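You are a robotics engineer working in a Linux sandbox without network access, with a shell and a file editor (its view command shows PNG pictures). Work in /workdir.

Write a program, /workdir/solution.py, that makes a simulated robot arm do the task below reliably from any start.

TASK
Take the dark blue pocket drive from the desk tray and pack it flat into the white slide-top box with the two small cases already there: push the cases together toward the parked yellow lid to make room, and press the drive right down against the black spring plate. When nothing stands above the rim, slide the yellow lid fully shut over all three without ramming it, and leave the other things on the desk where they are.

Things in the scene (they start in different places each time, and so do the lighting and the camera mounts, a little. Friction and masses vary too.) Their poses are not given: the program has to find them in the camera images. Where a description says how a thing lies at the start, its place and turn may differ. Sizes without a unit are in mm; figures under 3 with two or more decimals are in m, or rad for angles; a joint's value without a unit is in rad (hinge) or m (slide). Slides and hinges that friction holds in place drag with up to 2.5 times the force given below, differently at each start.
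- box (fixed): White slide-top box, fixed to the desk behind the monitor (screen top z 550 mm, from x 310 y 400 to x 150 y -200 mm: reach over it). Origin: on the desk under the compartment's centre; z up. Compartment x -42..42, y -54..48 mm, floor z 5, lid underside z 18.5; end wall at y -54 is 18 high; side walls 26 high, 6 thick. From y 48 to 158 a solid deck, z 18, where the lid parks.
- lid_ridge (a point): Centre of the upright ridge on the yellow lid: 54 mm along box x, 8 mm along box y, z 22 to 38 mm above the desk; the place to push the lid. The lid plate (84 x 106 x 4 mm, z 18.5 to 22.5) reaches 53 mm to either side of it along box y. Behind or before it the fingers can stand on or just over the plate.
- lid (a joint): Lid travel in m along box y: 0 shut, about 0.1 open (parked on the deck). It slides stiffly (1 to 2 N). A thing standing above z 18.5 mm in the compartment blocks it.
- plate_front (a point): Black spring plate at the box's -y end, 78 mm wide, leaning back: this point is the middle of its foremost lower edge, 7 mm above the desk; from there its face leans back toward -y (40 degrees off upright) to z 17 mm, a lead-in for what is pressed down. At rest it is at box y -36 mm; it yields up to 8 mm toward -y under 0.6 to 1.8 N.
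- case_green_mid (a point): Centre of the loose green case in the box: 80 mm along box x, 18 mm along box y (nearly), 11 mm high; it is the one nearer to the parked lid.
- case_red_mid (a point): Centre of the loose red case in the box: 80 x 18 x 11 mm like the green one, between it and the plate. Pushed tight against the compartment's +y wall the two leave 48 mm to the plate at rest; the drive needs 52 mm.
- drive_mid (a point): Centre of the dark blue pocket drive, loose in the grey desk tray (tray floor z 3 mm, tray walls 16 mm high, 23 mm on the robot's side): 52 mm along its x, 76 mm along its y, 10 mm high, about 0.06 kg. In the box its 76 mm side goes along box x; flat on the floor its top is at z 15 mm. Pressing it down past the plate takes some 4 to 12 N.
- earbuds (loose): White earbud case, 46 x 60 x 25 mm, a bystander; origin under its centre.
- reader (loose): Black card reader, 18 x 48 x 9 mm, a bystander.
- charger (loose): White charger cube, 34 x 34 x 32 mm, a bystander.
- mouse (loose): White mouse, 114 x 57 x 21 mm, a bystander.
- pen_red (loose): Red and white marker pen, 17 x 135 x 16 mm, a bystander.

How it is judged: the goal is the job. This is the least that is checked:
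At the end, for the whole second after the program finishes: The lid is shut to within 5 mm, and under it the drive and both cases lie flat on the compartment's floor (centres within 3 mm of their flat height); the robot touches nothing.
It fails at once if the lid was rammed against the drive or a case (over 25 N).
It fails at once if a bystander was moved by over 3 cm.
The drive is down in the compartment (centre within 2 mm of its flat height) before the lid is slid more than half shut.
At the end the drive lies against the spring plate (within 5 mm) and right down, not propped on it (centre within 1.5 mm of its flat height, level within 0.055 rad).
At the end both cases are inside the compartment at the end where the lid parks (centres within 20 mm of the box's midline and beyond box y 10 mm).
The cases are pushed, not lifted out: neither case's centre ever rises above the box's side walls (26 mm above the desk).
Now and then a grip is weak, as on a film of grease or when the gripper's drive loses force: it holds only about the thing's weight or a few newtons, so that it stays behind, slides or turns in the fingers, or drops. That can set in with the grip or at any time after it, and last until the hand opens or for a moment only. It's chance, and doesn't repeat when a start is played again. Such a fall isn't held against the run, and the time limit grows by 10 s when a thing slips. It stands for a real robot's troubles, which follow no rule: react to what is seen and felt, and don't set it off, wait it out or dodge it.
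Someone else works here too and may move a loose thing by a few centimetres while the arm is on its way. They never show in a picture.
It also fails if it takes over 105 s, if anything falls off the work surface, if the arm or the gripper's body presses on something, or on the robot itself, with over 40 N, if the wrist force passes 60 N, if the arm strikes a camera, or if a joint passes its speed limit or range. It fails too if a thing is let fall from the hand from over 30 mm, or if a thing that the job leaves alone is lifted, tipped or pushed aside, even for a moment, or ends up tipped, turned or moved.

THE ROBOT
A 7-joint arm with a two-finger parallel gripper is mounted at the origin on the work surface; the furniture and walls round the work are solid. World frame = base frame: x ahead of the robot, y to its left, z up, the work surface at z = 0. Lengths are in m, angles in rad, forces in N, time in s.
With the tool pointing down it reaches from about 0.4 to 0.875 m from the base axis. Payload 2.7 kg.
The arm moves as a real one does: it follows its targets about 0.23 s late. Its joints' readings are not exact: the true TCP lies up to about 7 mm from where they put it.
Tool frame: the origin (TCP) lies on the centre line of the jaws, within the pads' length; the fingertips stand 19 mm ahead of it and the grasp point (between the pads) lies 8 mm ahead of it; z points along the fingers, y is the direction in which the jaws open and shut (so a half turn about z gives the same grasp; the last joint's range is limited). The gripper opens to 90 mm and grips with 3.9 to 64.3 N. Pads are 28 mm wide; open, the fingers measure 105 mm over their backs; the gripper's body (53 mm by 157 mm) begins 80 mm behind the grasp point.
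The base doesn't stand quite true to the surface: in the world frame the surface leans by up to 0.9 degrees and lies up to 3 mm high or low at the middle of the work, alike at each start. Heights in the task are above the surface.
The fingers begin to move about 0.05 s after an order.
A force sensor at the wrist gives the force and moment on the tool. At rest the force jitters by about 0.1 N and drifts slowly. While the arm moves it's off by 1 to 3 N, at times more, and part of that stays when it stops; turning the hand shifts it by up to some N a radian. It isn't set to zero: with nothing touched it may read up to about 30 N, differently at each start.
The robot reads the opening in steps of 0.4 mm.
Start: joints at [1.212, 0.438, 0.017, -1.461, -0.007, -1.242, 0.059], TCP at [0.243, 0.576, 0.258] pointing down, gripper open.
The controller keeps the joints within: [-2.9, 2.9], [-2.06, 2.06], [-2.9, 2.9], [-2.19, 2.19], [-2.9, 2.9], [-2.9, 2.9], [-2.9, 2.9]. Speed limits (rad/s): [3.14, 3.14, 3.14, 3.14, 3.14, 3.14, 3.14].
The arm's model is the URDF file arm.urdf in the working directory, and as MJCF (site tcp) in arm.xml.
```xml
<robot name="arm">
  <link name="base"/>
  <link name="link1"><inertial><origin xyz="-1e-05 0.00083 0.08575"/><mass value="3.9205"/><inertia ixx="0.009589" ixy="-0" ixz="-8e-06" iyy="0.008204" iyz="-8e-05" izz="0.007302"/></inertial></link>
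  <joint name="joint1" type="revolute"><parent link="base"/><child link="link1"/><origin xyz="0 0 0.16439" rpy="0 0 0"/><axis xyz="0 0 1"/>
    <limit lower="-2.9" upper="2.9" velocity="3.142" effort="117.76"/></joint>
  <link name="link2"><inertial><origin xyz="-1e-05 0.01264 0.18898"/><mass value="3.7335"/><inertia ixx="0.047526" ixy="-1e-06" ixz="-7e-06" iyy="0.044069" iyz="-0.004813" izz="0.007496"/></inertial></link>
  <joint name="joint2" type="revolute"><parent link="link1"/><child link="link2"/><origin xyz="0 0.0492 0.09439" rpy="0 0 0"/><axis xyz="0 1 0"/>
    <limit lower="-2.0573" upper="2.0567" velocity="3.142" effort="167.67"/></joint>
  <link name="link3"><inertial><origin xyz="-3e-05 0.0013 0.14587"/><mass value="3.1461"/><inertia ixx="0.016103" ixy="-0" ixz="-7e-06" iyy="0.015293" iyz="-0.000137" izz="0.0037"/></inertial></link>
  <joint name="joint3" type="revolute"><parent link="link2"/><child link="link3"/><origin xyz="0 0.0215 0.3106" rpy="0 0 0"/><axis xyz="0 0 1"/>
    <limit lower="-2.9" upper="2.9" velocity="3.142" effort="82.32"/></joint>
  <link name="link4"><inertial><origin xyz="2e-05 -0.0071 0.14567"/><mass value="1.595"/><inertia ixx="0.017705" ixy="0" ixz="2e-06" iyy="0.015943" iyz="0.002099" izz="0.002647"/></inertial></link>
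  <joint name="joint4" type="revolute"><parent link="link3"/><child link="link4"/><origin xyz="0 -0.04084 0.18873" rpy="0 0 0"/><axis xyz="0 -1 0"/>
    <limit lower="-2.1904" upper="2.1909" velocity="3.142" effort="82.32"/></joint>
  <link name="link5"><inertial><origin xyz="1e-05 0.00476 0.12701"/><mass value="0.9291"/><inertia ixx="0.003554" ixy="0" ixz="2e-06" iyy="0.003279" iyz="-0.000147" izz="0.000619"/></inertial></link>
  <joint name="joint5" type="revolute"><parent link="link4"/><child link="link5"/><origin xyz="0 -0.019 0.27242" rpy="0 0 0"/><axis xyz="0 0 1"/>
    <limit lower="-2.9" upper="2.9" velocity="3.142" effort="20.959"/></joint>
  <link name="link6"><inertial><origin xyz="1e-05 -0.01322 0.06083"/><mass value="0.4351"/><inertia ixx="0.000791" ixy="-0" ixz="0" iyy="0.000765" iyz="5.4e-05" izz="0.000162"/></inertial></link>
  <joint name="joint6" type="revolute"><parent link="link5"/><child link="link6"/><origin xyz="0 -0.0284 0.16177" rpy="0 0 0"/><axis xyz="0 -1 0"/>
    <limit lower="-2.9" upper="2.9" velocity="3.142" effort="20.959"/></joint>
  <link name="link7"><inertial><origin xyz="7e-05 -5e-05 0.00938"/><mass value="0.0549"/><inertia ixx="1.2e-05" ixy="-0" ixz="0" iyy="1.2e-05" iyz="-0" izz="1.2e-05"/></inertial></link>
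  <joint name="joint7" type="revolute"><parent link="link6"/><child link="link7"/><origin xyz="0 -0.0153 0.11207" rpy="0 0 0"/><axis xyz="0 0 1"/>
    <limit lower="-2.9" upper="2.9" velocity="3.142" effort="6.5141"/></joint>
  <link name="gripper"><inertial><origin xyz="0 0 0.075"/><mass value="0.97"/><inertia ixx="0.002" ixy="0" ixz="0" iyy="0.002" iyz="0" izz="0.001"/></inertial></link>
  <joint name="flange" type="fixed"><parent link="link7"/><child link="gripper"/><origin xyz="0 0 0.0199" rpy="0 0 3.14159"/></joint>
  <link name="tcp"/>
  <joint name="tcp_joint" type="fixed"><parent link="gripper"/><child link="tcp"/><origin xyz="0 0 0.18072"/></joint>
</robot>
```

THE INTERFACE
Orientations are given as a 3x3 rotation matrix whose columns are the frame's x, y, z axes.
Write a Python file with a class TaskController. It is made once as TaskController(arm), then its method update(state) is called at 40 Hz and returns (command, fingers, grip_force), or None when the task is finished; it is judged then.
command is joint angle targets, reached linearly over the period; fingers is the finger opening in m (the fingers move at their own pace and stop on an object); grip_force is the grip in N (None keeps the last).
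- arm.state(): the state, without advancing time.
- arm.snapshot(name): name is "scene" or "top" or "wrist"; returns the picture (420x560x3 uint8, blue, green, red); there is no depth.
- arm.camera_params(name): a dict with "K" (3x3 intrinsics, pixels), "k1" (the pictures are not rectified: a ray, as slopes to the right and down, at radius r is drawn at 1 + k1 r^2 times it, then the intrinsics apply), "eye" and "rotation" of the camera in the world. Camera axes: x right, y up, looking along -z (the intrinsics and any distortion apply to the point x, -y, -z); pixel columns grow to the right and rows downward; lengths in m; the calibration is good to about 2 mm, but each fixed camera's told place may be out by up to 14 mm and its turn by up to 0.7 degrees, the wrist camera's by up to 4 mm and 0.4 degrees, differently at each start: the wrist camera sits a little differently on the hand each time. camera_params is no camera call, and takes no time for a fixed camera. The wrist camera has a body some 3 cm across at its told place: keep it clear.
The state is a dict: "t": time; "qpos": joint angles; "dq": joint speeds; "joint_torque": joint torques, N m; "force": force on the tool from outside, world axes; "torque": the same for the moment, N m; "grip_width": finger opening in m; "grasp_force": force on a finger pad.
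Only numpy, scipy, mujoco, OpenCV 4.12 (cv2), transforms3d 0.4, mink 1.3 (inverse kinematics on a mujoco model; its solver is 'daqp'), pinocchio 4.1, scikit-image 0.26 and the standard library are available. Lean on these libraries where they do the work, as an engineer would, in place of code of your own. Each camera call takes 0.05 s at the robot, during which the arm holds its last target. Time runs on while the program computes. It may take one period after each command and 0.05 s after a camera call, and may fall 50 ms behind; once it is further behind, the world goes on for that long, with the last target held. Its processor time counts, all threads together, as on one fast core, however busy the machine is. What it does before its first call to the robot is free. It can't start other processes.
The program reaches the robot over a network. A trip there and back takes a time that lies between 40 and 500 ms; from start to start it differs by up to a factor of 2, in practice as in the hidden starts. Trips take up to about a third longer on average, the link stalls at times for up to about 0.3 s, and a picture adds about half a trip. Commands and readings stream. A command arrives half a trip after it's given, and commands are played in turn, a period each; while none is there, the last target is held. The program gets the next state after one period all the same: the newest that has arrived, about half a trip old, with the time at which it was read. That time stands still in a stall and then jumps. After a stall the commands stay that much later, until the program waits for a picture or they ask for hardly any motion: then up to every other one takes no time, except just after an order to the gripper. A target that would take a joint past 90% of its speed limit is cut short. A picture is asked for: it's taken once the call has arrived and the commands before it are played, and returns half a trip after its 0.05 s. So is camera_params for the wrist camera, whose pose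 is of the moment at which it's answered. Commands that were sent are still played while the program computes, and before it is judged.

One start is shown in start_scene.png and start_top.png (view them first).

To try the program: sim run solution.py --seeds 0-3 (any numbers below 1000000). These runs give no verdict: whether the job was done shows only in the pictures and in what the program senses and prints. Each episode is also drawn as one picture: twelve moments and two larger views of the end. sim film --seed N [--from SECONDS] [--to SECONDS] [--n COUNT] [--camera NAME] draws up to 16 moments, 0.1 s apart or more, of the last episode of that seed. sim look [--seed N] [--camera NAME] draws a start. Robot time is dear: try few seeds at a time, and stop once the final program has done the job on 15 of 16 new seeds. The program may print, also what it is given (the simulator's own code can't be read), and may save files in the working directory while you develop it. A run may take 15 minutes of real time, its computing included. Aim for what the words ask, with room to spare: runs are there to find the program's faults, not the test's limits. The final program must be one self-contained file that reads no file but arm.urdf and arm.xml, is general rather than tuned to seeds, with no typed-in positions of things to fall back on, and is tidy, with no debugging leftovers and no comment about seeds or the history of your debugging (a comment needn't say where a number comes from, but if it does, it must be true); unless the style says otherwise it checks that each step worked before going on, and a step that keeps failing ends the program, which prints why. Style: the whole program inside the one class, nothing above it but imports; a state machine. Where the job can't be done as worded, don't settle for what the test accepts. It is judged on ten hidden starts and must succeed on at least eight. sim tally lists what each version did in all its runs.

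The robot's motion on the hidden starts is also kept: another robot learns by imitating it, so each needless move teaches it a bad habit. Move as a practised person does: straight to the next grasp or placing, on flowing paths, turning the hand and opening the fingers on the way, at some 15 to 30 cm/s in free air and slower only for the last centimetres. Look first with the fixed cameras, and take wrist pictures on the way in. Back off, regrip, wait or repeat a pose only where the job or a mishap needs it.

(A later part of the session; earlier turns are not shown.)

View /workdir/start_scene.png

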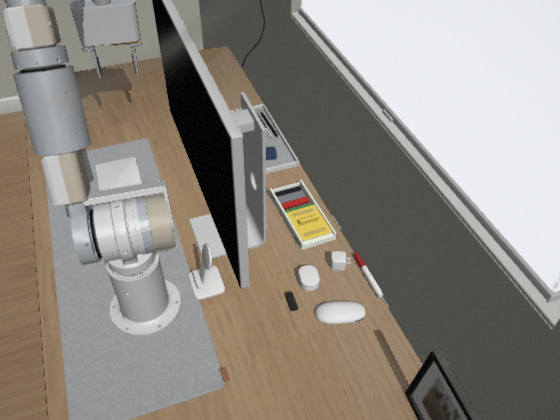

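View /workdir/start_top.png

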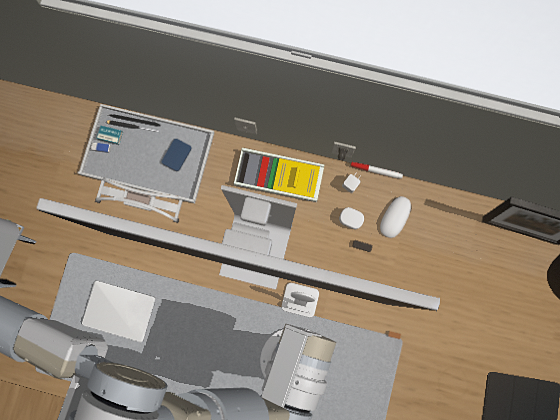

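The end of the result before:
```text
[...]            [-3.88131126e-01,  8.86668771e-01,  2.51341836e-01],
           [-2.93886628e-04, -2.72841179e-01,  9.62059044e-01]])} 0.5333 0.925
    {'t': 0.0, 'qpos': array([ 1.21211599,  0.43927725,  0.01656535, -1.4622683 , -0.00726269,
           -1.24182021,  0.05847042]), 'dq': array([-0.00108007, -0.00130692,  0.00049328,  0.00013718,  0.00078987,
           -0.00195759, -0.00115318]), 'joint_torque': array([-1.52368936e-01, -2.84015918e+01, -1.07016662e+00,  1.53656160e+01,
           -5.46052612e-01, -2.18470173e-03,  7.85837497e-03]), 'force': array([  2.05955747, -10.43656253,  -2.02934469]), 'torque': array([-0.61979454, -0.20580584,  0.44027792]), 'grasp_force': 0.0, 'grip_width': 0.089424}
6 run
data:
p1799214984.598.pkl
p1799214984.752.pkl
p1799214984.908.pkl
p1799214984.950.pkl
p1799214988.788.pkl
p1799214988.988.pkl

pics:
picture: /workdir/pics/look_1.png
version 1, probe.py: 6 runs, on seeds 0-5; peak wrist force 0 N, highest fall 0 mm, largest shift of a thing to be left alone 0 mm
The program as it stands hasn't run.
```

```bash
cd /workdir; cat > v.py <<'E'
import pickle,glob,cv2,numpy as np
def rect(img,p,z,x0,x1,y0,y1,res):
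    # world top view, up=+x, left=+y
    xs=np.arange(x1,x0,-res); ys=np.arange(y1,y0,-res)
    X,Y=np.meshgrid(xs,ys,indexing='ij'); P=np.stack([X,Y,0*X+z],-1)
    c=(P-p['eye'])@p['rotation']; a=c[...,0]/-c[...,2]; b=-c[...,1]/-c[...,2]
    f=1+p['k1']*(a*a+b*b);K=p['K']
    return cv2.remap(img,(K[0,0]*a*f+K[0,2]).astype('f4'),(K[1,1]*b*f+K[1,2]).astype('f4'),cv2.INTER_CUBIC)
if __name__=='__main__':
    o=[]
    for f in sorted(glob.glob('data/p*.pkl')):
        d=pickle.load(open(f,'rb'))
        im=rect(d['top'],d['top_p'],0.015,0.3,0.7,-0.3,0.6,0.001)
        for x in np.arange(.3,.71,.1):
            for y in np.arange(-.3,.61,.1): cv2.circle(im,(int((.6-y)*1000),int((.7-x)*1000)),2,(0,0,255),-1)
        o.append(im[:400,:900])
    cv2.imwrite('pics/a.png',np.vstack([np.hstack(o[i:i+2]) for i in (0,2,4)]))
    cv2.imwrite('pics/b.png',np.hstack([cv2.resize(d['scene'],None,fx=2,fy=2,interpolation=cv2.INTER_CUBIC),cv2.resize(d['wrist'],None,fx=2,fy=2)]))
E
python v.py
```

View /workdir/pics/a.png

View /workdir/pics/b.png

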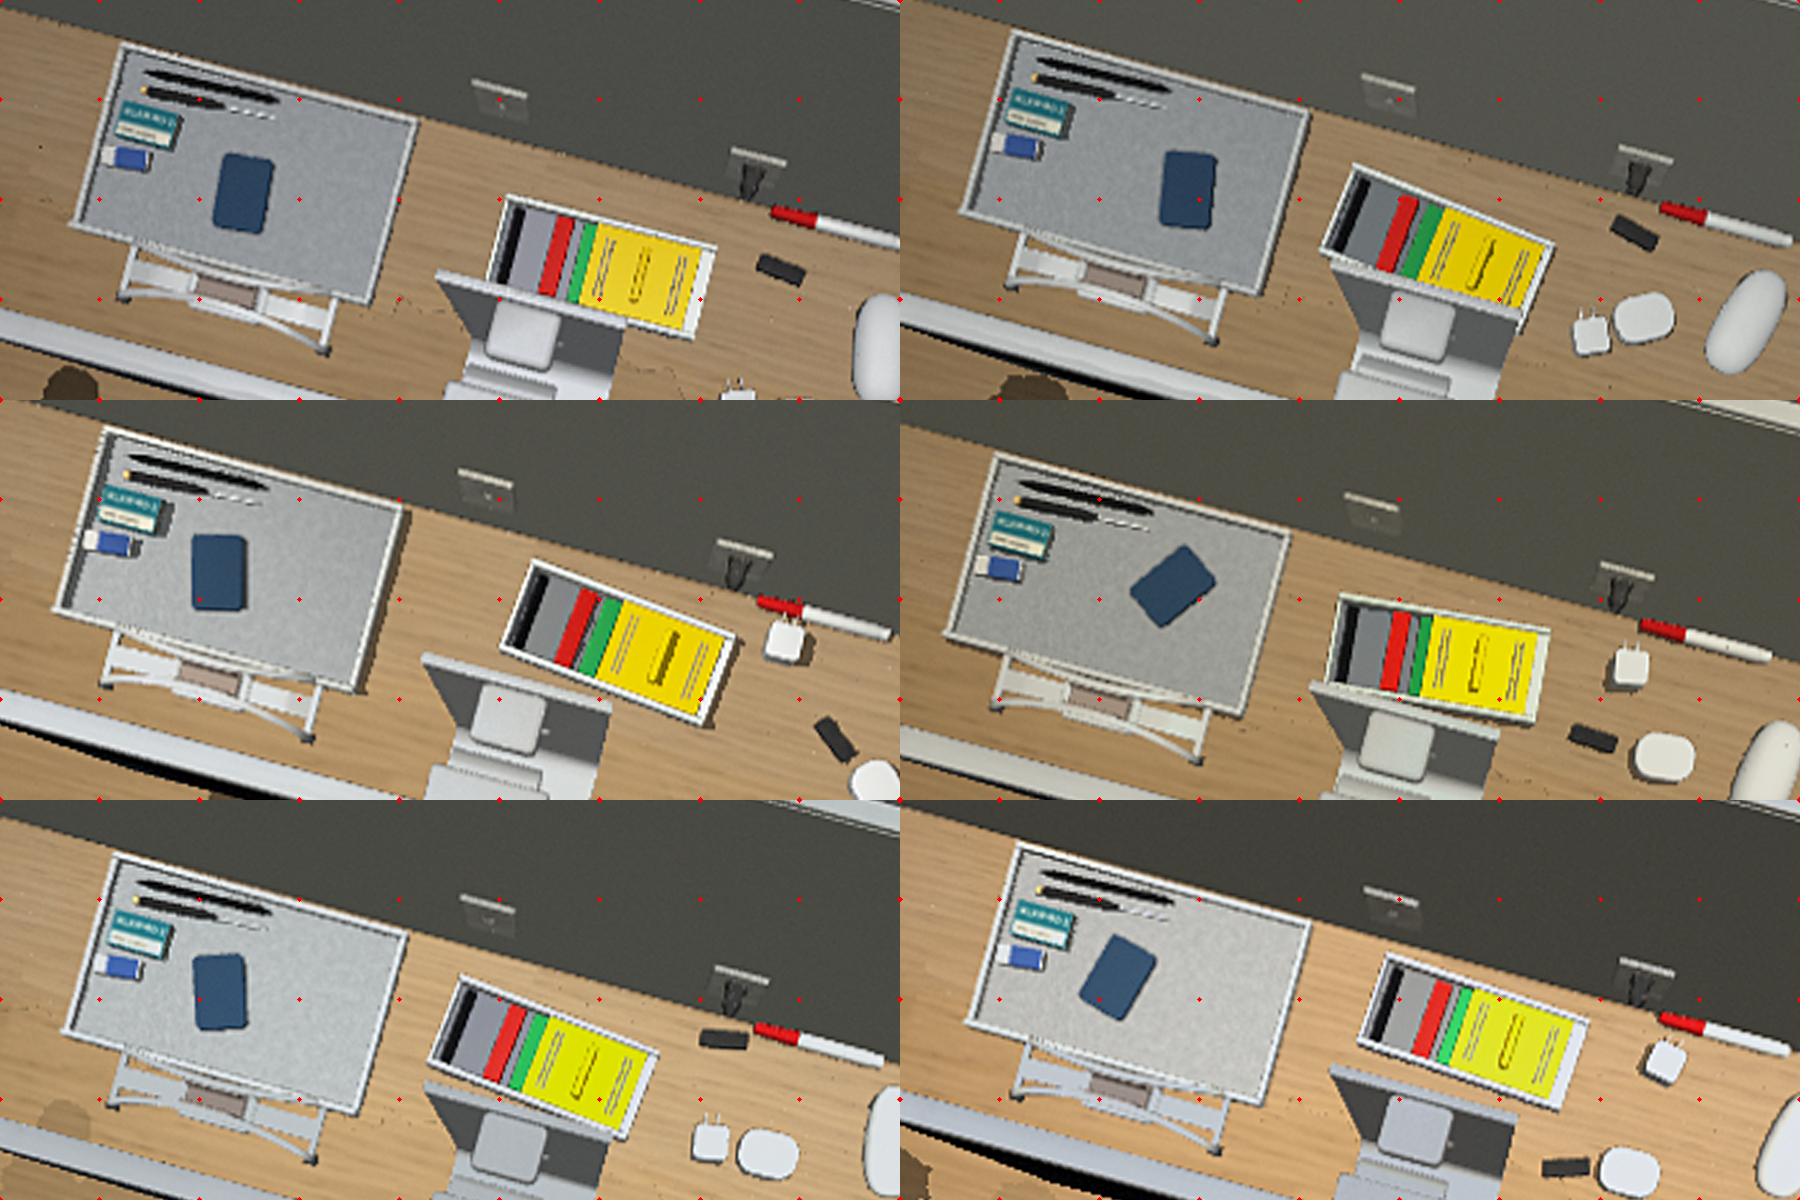

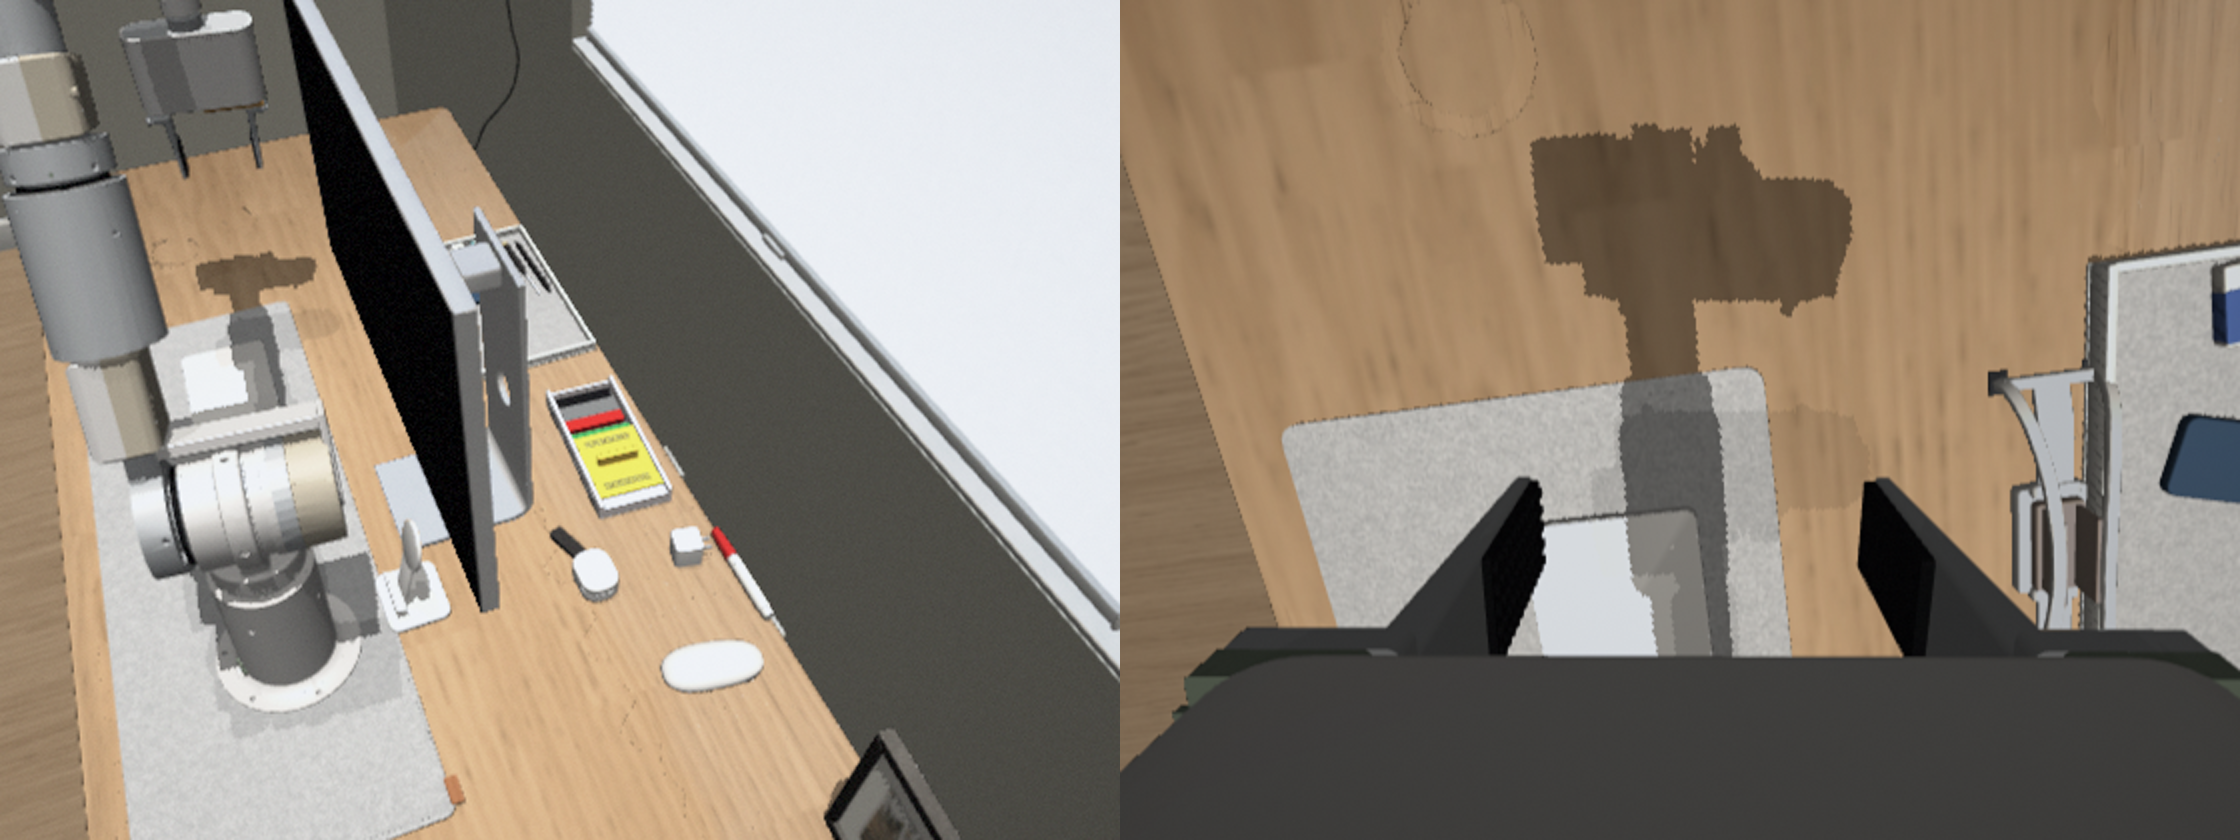

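```bash
cd /workdir; sim look --seed 5 --camera scene; python -c "
import cv2,glob,pickle,numpy as np
print(cv2.imread('pics/look_1.png').shape,cv2.imread('pics/look_5.png').shape)
d=pickle.load(open(sorted(glob.glob('data/p*.pkl'))[5],'rb'))
for n in ('top','scene'):
    cv2.imwrite(f'pics/{n}3.png',cv2.resize(d[n],None,fx=3,fy=3,interpolation=cv2.INTER_CUBIC))
"; sim look --camera xx
```

View /workdir/pics/top3.png

View /workdir/pics/scene3.png

```text
picture: /workdir/pics/look_2.png
[ WARN:0@0.022] global loadsave.cpp:275 findDecoder imread_('pics/look_5.png'): can't open/read file: check file path/integrity
Traceback (most recent call last):
  File "<string>", line 3, in <module>
    print(cv2.imread('pics/look_1.png').shape,cv2.imread('pics/look_5.png').shape)
                                              ^^^^^^^^^^^^^^^^^^^^^^^^^^^^^^^^^^^
AttributeError: 'NoneType' object has no attribute 'shape'
refused: cameras: scene, top, wrist
```

```text
The path /workdir/pics/top3.png does not exist. Please provide a valid path.
```

```text
The path /workdir/pics/scene3.png does not exist. Please provide a valid path.
```

```bash
cd /workdir; python -c "
import cv2,glob,pickle,numpy as np
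print(cv2.imread('pics/look_1.png').shape,cv2.imread('pics/look_2.png').shape)
d=pickle.load(open(sorted(glob.glob('data/p*.pkl'))[5],'rb'))
for n in ('top','scene'):
    cv2.imwrite(f'pics/{n}3.png',cv2.resize(d[n],None,fx=3,fy=3,interpolation=cv2.INTER_CUBIC))
"
```

View /workdir/pics/top3.png

View /workdir/pics/scene3.png

```text
(420, 560, 3) (420, 560, 3)
```

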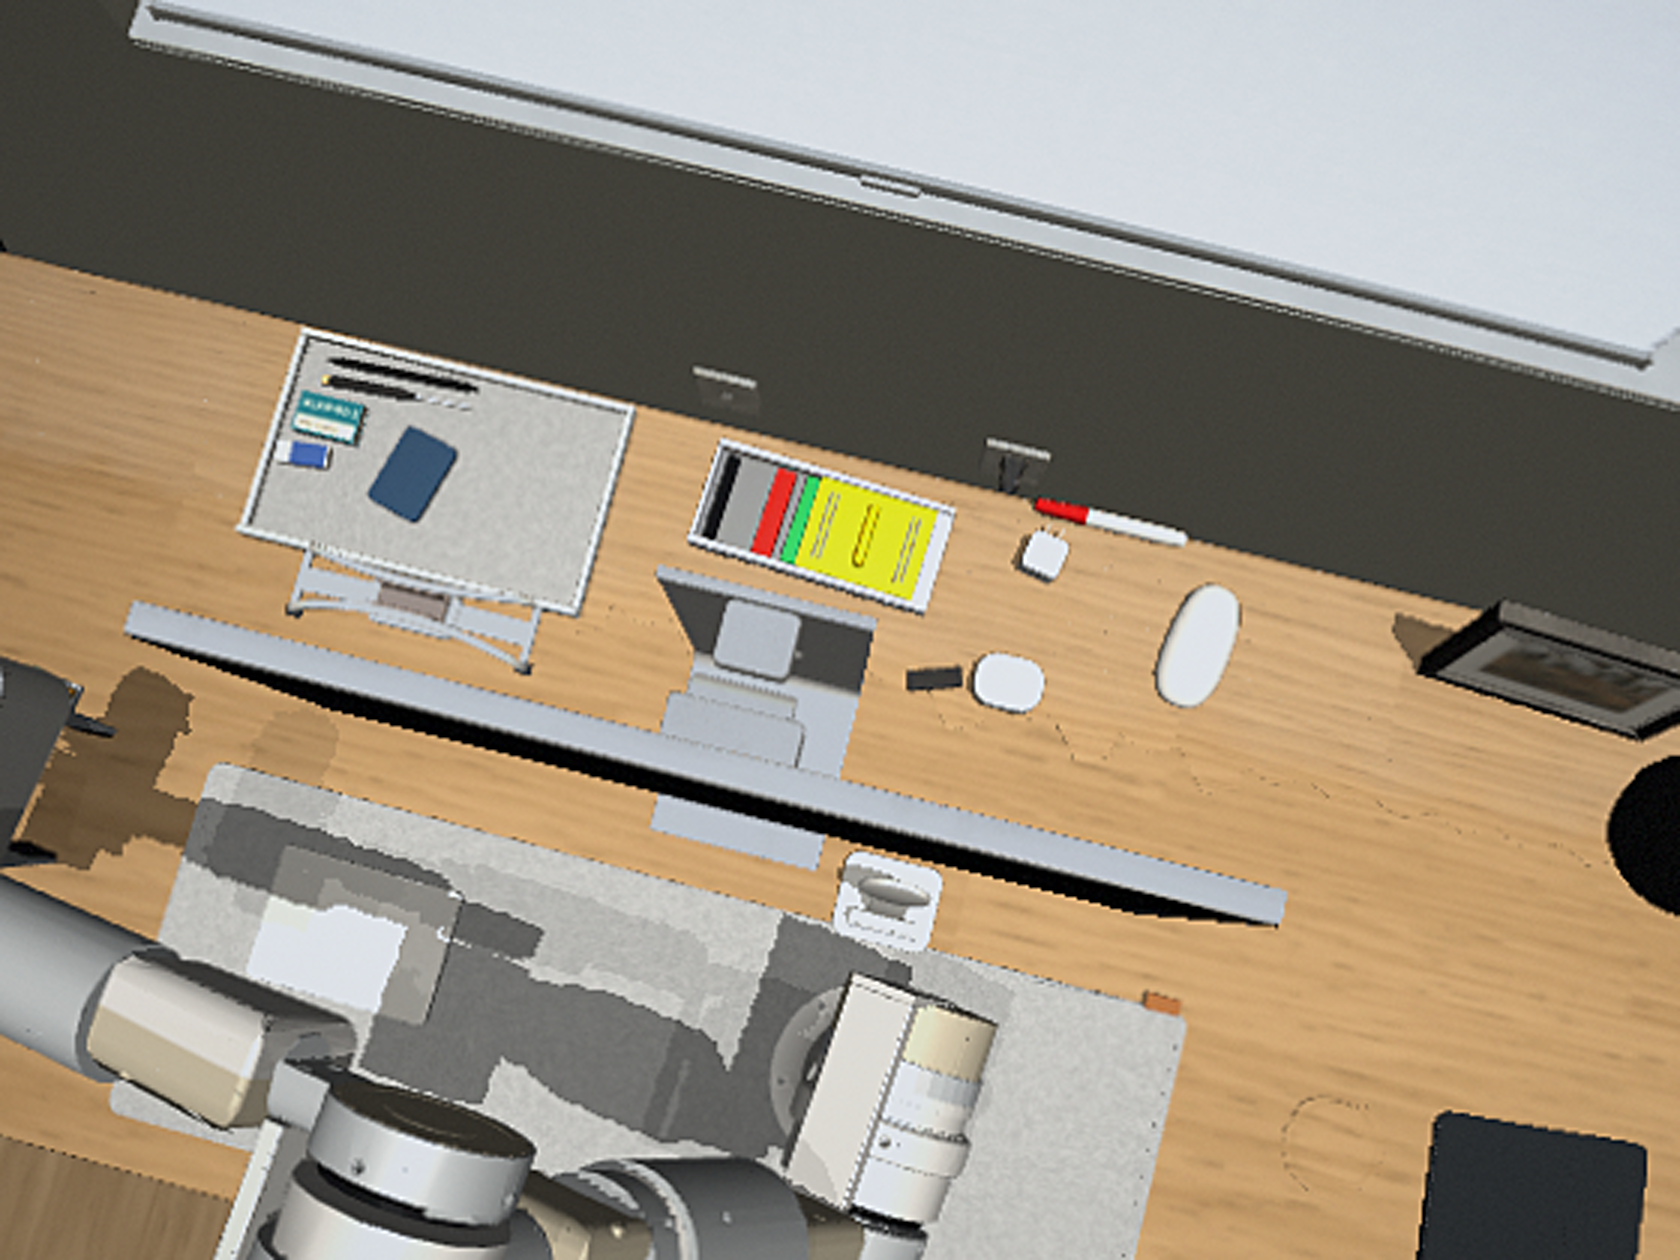

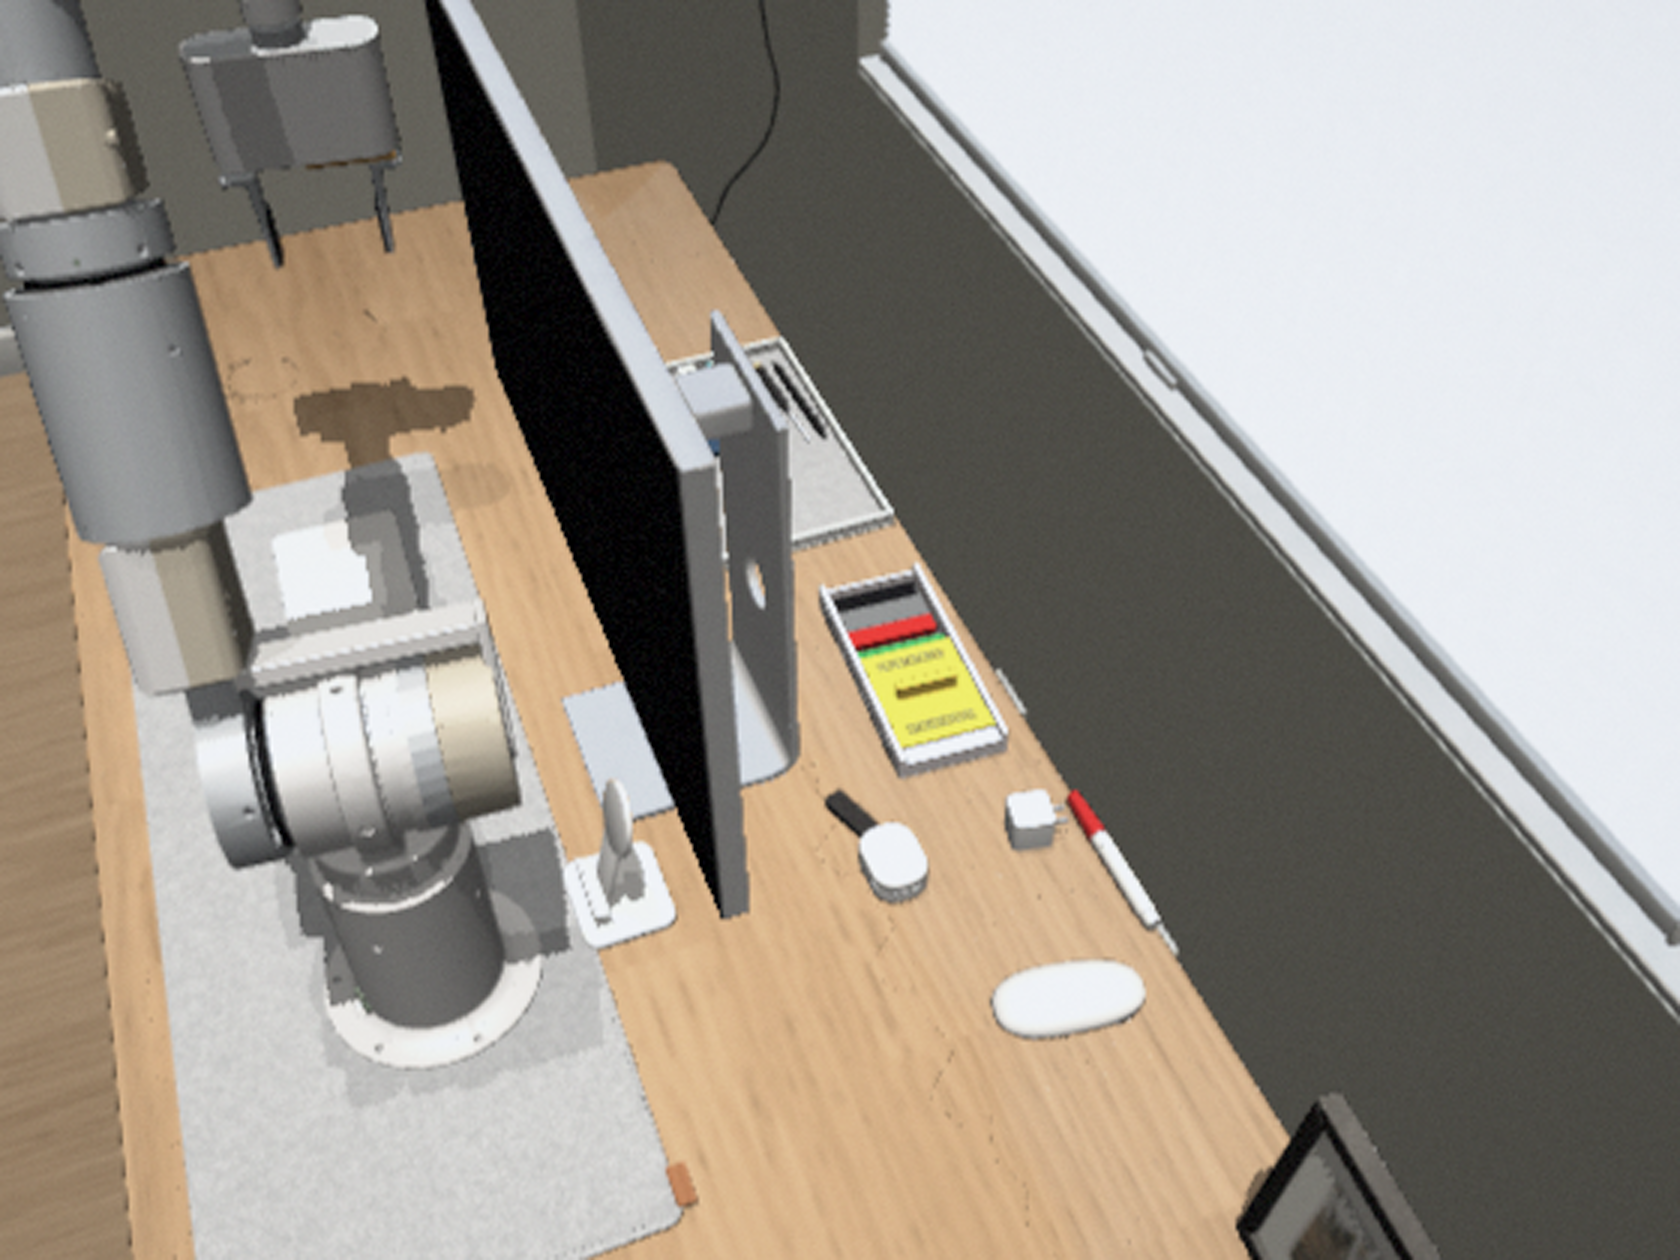

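```bash
cd /workdir; cat > tri.py <<'E'
import pickle,glob,numpy as np
np.set_printoptions(precision=3,suppress=True)
d=pickle.load(open(sorted(glob.glob('data/p*.pkl'))[5],'rb'))
def ray(p,uv):
    K=p['K'];a=np.array([(uv[0]-K[0,2])/K[0,0],(uv[1]-K[1,2])/K[1,1]]);b=a
    for i in range(8): b=a/(1+p['k1']*b@b) if 0 else a/(1+p['k1']*(b@b))
    r=p['rotation']@[b[0],-b[1],-1];return p['eye'],r/np.linalg.norm(r)
def tri(rs):
    A=sum(np.eye(3)-np.outer(r,r) for e,r in rs);b=sum((np.eye(3)-np.outer(r,r))@e for e,r in rs)
    x=np.linalg.solve(A,b);return x,[np.linalg.norm(np.cross(x-e,r)) for e,r in rs][0]
th=np.radians(14.93);U=np.array([[np.cos(th),-np.sin(th),0],[np.sin(th),np.cos(th),0],[0,0,1]])
f=lambda uv:(np.array(uv)-1)/3
if __name__=='__main__':
  for n,a,b in [('mon front R',(1282,925),(682,472)),('mon back R',(1287,891),(714,463)),('stand L',(660,566),(718,312)),('stand R',(877,620),(789,428)),('sill L',(130,40),(860,66)),('handle',(890,185),(1162,367)),('tray',(633,408),(892,515)),('tray2',(303,328),(782,340)),('box',(955,510),(1006,738)),('socket',(757,383),(1025,708)),('tag',(1162,1003),(681,1183)),('frame',(1503,600),(1330,1095)),('hinge',(800,615),(750,398))]:
    x,e=tri([ray(d['top_p'],f(a)),ray(d['scene_p'],f(b))]);print(n,x,U@x,round(e,4))
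  for a in [(135,602),(125,635)]:
    e,r=ray(d['top_p'],f(a));print(U@(e+r*(0.55-e[2])/r[2]))
  import mujoco
  m=mujoco.MjModel.from_xml_path('arm.xml');dd=mujoco.MjData(m);dd.qpos[:]=d['st']['qpos'];mujoco.mj_forward(m,dd)
  R=dd.site_xmat[0].reshape(3,3);p=dd.site_xpos[0];print(dd.xpos,R,p)
  np.set_printoptions(precision=5)
  print(R.T@(d['wrist_p']['eye']-p),R.T@d['wrist_p']['rotation'])
E
python tri.py
```

```text
mon front R [ 0.142 -0.194  0.548] [ 0.187 -0.151  0.548] 0.0023
mon back R [ 0.158 -0.198  0.548] [ 0.204 -0.15   0.548] 0.0015
stand L [0.369 0.139 0.355] [0.321 0.229 0.355] 0.0012
stand R [ 0.332 -0.001  0.356] [0.321 0.084 0.356] 0.0007
sill L [0.811 0.556 0.238] [0.641 0.746 0.238] 0.0043
handle [ 0.667 -0.025  0.27 ] [0.651 0.148 0.27 ] 0.0004
tray [0.577 0.192 0.007] [0.509 0.334 0.007] 0.0024
tray2 [0.659 0.489 0.   ] [0.511 0.642 0.   ] 0.0048
box [ 0.479 -0.089  0.017] [0.485 0.038 0.017] 0.0004
socket [ 0.677  0.087 -0.243] [ 0.632  0.258 -0.243] 0.0012
tag [ 0.057 -0.25   0.005] [ 0.119 -0.227  0.005] 0.0022
frame [ 0.367 -0.499  0.162] [ 0.483 -0.388  0.162] 0.0009
hinge [0.336 0.049 0.348] [0.312 0.134 0.348] 0.001
[0.207 0.466 0.55 ]
[0.189 0.466 0.55 ]
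[[ 0.     0.     0.   ]
 [ 0.     0.     0.164]
 [-0.046  0.017  0.259]
 [-0.02   0.149  0.54 ]
 [ 0.047  0.21   0.71 ]
 [ 0.151  0.446  0.622]
 [ 0.229  0.581  0.569]
 [ 0.243  0.576  0.457]
 [ 0.243  0.576  0.437]] [[ 0.389  0.921 -0.001]
 [ 0.921 -0.389 -0.002]
 [-0.002 -0.    -1.   ]] [0.243 0.575 0.257]
[ 0.08107 -0.00338 -0.16102] [[ 0.00119  0.96253  0.27119]
 [ 1.      -0.00121 -0.00012]
 [ 0.00022  0.27119 -0.96253]]
```

```bash
cd /workdir; cat > kin.py <<'E'
import numpy as np,mujoco
from scipy.spatial.transform import Rotation as Ro
from scipy.optimize import least_squares
np.set_printoptions(precision=3,suppress=True,linewidth=150)
m=mujoco.MjModel.from_xml_path('arm.xml');D=mujoco.MjData(m)
th=np.radians(14.93);U=np.array([[np.cos(th),-np.sin(th),0],[np.sin(th),np.cos(th),0],[0,0,1]])
def fk(q):
    D.qpos[:]=q;mujoco.mj_kinematics(m,D);return D.site_xpos[0].copy(),D.site_xmat[0].reshape(3,3).copy()
def Rd(yaw): return U.T@Ro.from_euler('z',yaw).as_matrix()@np.diag([1,-1,-1.])
def ik(p,R,q3,q0):
    def f(q):
        a,b=fk(q);return np.r_[a-p,0.3*Ro.from_matrix(R@b.T).as_rotvec(),0.3*(q[2]-q3)]
    r=least_squares(f,q0);return r.x,r.cost
boxes={'mon':([.187,-.15,.17],[.205,.466,.55]),'stand':([.305,.084,0],[.322,.229,.357]),'wall':([.632,-1,-1],[1,1,2])}
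segs={'upper':(2,[0,.0215,0.05],[0,.0215,.45]),'fore':(4,[0,-.019,0.05],[0,-.019,.38]),'wrist':(6,[0,-.0153,0],[0,-.0153,.13])}
def clear(q):
    fk(q);o={}
    for n,(b,a,c) in segs.items():
        P=(D.xpos[b]+np.linspace(a,c,40)@D.xmat[b].reshape(3,3).T)@U.T
        for k,(lo,hi) in boxes.items():
            dd=np.linalg.norm(P-np.clip(P,lo,hi),axis=1)
            if dd.min()<.13:o[n+'-'+k]=(round(float(dd.min()),3),round(float(np.linspace(a,c,40)[dd.argmin(),2]),2))
    return o
if __name__=='__main__':
  for uv in [(.39,.2),(.44,.2),(.39,.08),(.44,.08),(.40,.48),(.45,.44)]:
    print(uv)
    for q3 in (-.4,-.2,0,.2,.4):
        q,c=ik(U.T@[*uv,.03],Rd(0),q3,[.1,.45,0,-2,0,-.6,0]);print('  ',q,clear(q))
E
python kin.py
```

```text
(0.39, 0.2)
   [ 0.606  0.535 -0.4   -2.068  0.357 -0.604  0.22 ] {'upper-mon': (0.121, 0.39), 'fore-mon': (0.03, 0.16), 'fore-stand': (0.042, 0.38), 'wrist-stand': (0.068, 0.0)}
   [ 0.451  0.475 -0.2   -2.112  0.169 -0.569  0.391] {'upper-mon': (0.112, 0.37), 'fore-mon': (0.039, 0.17), 'fore-stand': (0.04, 0.38), 'wrist-stand': (0.068, 0.0)}
   [ 0.288  0.432 -0.    -2.157 -0.    -0.553  0.549] {'upper-mon': (0.102, 0.36), 'fore-mon': (0.047, 0.17), 'fore-stand': (0.038, 0.38), 'wrist-stand': (0.068, 0.0)}
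   [ 0.121  0.405  0.2   -2.2   -0.15  -0.549  0.695] {'upper-mon': (0.091, 0.36), 'fore-mon': (0.054, 0.17), 'fore-stand': (0.037, 0.38), 'wrist-stand': (0.068, 0.0)}
   [-0.046  0.391  0.4   -2.242 -0.285 -0.555  0.831] {'upper-mon': (0.079, 0.35), 'fore-mon': (0.061, 0.16), 'fore-stand': (0.036, 0.38), 'wrist-stand': (0.068, 0.0)}
(0.44, 0.2)
   [ 0.54   0.594 -0.4   -1.957  0.363 -0.66   0.172] {'upper-mon': (0.091, 0.4), 'fore-mon': (0.055, 0.13), 'fore-stand': (0.079, 0.35), 'wrist-stand': (0.118, 0.0)}
   [ 0.391  0.533 -0.2   -2.001  0.173 -0.624  0.338] {'upper-mon': (0.085, 0.38), 'fore-mon': (0.066, 0.13), 'fore-stand': (0.078, 0.36), 'wrist-stand': (0.118, 0.0)}
   [ 0.234  0.489  0.    -2.046 -0.    -0.606  0.495] {'upper-mon': (0.076, 0.37), 'fore-mon': (0.075, 0.13), 'fore-stand': (0.076, 0.37), 'wrist-stand': (0.118, 0.0)}
   [ 0.072  0.462  0.2   -2.09  -0.157 -0.603  0.642] {'upper-mon': (0.066, 0.36), 'fore-mon': (0.083, 0.13), 'fore-stand': (0.074, 0.37), 'wrist-stand': (0.118, 0.0)}
   [-0.091  0.45   0.4   -2.133 -0.3   -0.611  0.781] {'upper-mon': (0.054, 0.35), 'fore-mon': (0.09, 0.13), 'fore-stand': (0.072, 0.38), 'wrist-stand': (0.118, 0.0)}
(0.39, 0.08)
   [ 0.353  0.483 -0.4   -2.165  0.351 -0.554 -0.047] {'upper-mon': (0.095, 0.37), 'fore-mon': (0.05, 0.16), 'fore-stand': (0.052, 0.38), 'wrist-stand': (0.068, 0.0)}
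   [ 0.192  0.423 -0.2   -2.209  0.164 -0.523  0.127] {'upper-mon': (0.093, 0.36), 'fore-mon': (0.053, 0.17), 'fore-stand': (0.048, 0.38), 'wrist-stand': (0.068, 0.0)}
   [ 0.024  0.381  0.    -2.253 -0.    -0.507  0.285] {'upper-mon': (0.088, 0.35), 'fore-mon': (0.055, 0.17), 'fore-stand': (0.045, 0.38), 'wrist-stand': (0.068, 0.0)}
   [-0.146  0.354  0.2   -2.296 -0.143 -0.503  0.428] {'upper-mon': (0.083, 0.34), 'fore-mon': (0.056, 0.17), 'fore-stand': (0.042, 0.38), 'wrist-stand': (0.068, 0.0)}
   [-0.317  0.338  0.4   -2.337 -0.269 -0.507  0.56 ] {'upper-mon': (0.076, 0.34), 'fore-mon': (0.058, 0.17), 'fore-stand': (0.04, 0.38), 'wrist-stand': (0.068, 0.13)}
(0.44, 0.08)
   [ 0.308  0.547 -0.4   -2.047  0.359 -0.615 -0.075] {'upper-mon': (0.067, 0.38), 'fore-mon': (0.076, 0.13), 'fore-stand': (0.091, 0.35), 'wrist-stand': (0.118, 0.0)}
   [ 0.155  0.486 -0.2   -2.09   0.17  -0.58   0.095] {'upper-mon': (0.067, 0.36), 'fore-mon': (0.08, 0.13), 'fore-stand': (0.088, 0.36), 'wrist-stand': (0.118, 0.0)}
   [-0.007  0.443  0.    -2.135 -0.    -0.563  0.253] {'upper-mon': (0.065, 0.35), 'fore-mon': (0.083, 0.13), 'fore-stand': (0.084, 0.36), 'wrist-stand': (0.118, 0.0)}
   [-0.173  0.416  0.2   -2.179 -0.152 -0.559  0.4  ] {'upper-mon': (0.06, 0.35), 'fore-mon': (0.085, 0.14), 'fore-stand': (0.08, 0.37), 'wrist-stand': (0.118, 0.0)}
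   [-0.34   0.402  0.4   -2.221 -0.288 -0.566  0.537] {'upper-mon': (0.053, 0.34), 'fore-mon': (0.087, 0.14), 'fore-stand': (0.077, 0.37), 'wrist-stand': (0.118, 0.13)}
(0.4, 0.48)
   [ 0.926  0.787 -0.4   -1.577  0.374 -0.854  0.644] {'fore-mon': (0.0, 0.13)}
   [ 0.802  0.724 -0.2   -1.621  0.182 -0.815  0.787] {'upper-mon': (0.113, 0.45), 'fore-mon': (0.007, 0.13)}
   [ 0.668  0.68  -0.    -1.667 -0.    -0.795  0.929] {'upper-mon': (0.092, 0.43), 'fore-mon': (0.029, 0.12)}
   [ 0.527  0.654  0.2   -1.712 -0.171 -0.792  1.067] {'upper-mon': (0.07, 0.41), 'fore-mon': (0.05, 0.11)}
   [ 0.382  0.646  0.4   -1.757 -0.331 -0.806  1.202] {'upper-mon': (0.046, 0.4), 'fore-mon': (0.072, 0.1)}
(0.45, 0.44)
   [ 0.822  0.793 -0.4   -1.564  0.375 -0.861  0.543] {'upper-mon': (0.102, 0.45), 'fore-mon': (0.012, 0.1)}
   [ 0.699  0.731 -0.2   -1.608  0.182 -0.821  0.685] {'upper-mon': (0.085, 0.44), 'fore-mon': (0.035, 0.1)}
   [ 0.566  0.687 -0.    -1.653 -0.    -0.801  0.826] {'upper-mon': (0.067, 0.42), 'fore-mon': (0.056, 0.09)}
   [ 0.425  0.661  0.2   -1.699 -0.171 -0.798  0.964] {'upper-mon': (0.048, 0.4), 'fore-mon': (0.076, 0.08)}
   [ 0.281  0.653  0.4   -1.744 -0.332 -0.812  1.098] {'upper-mon': (0.028, 0.39), 'fore-mon': (0.096, 0.08)}
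```

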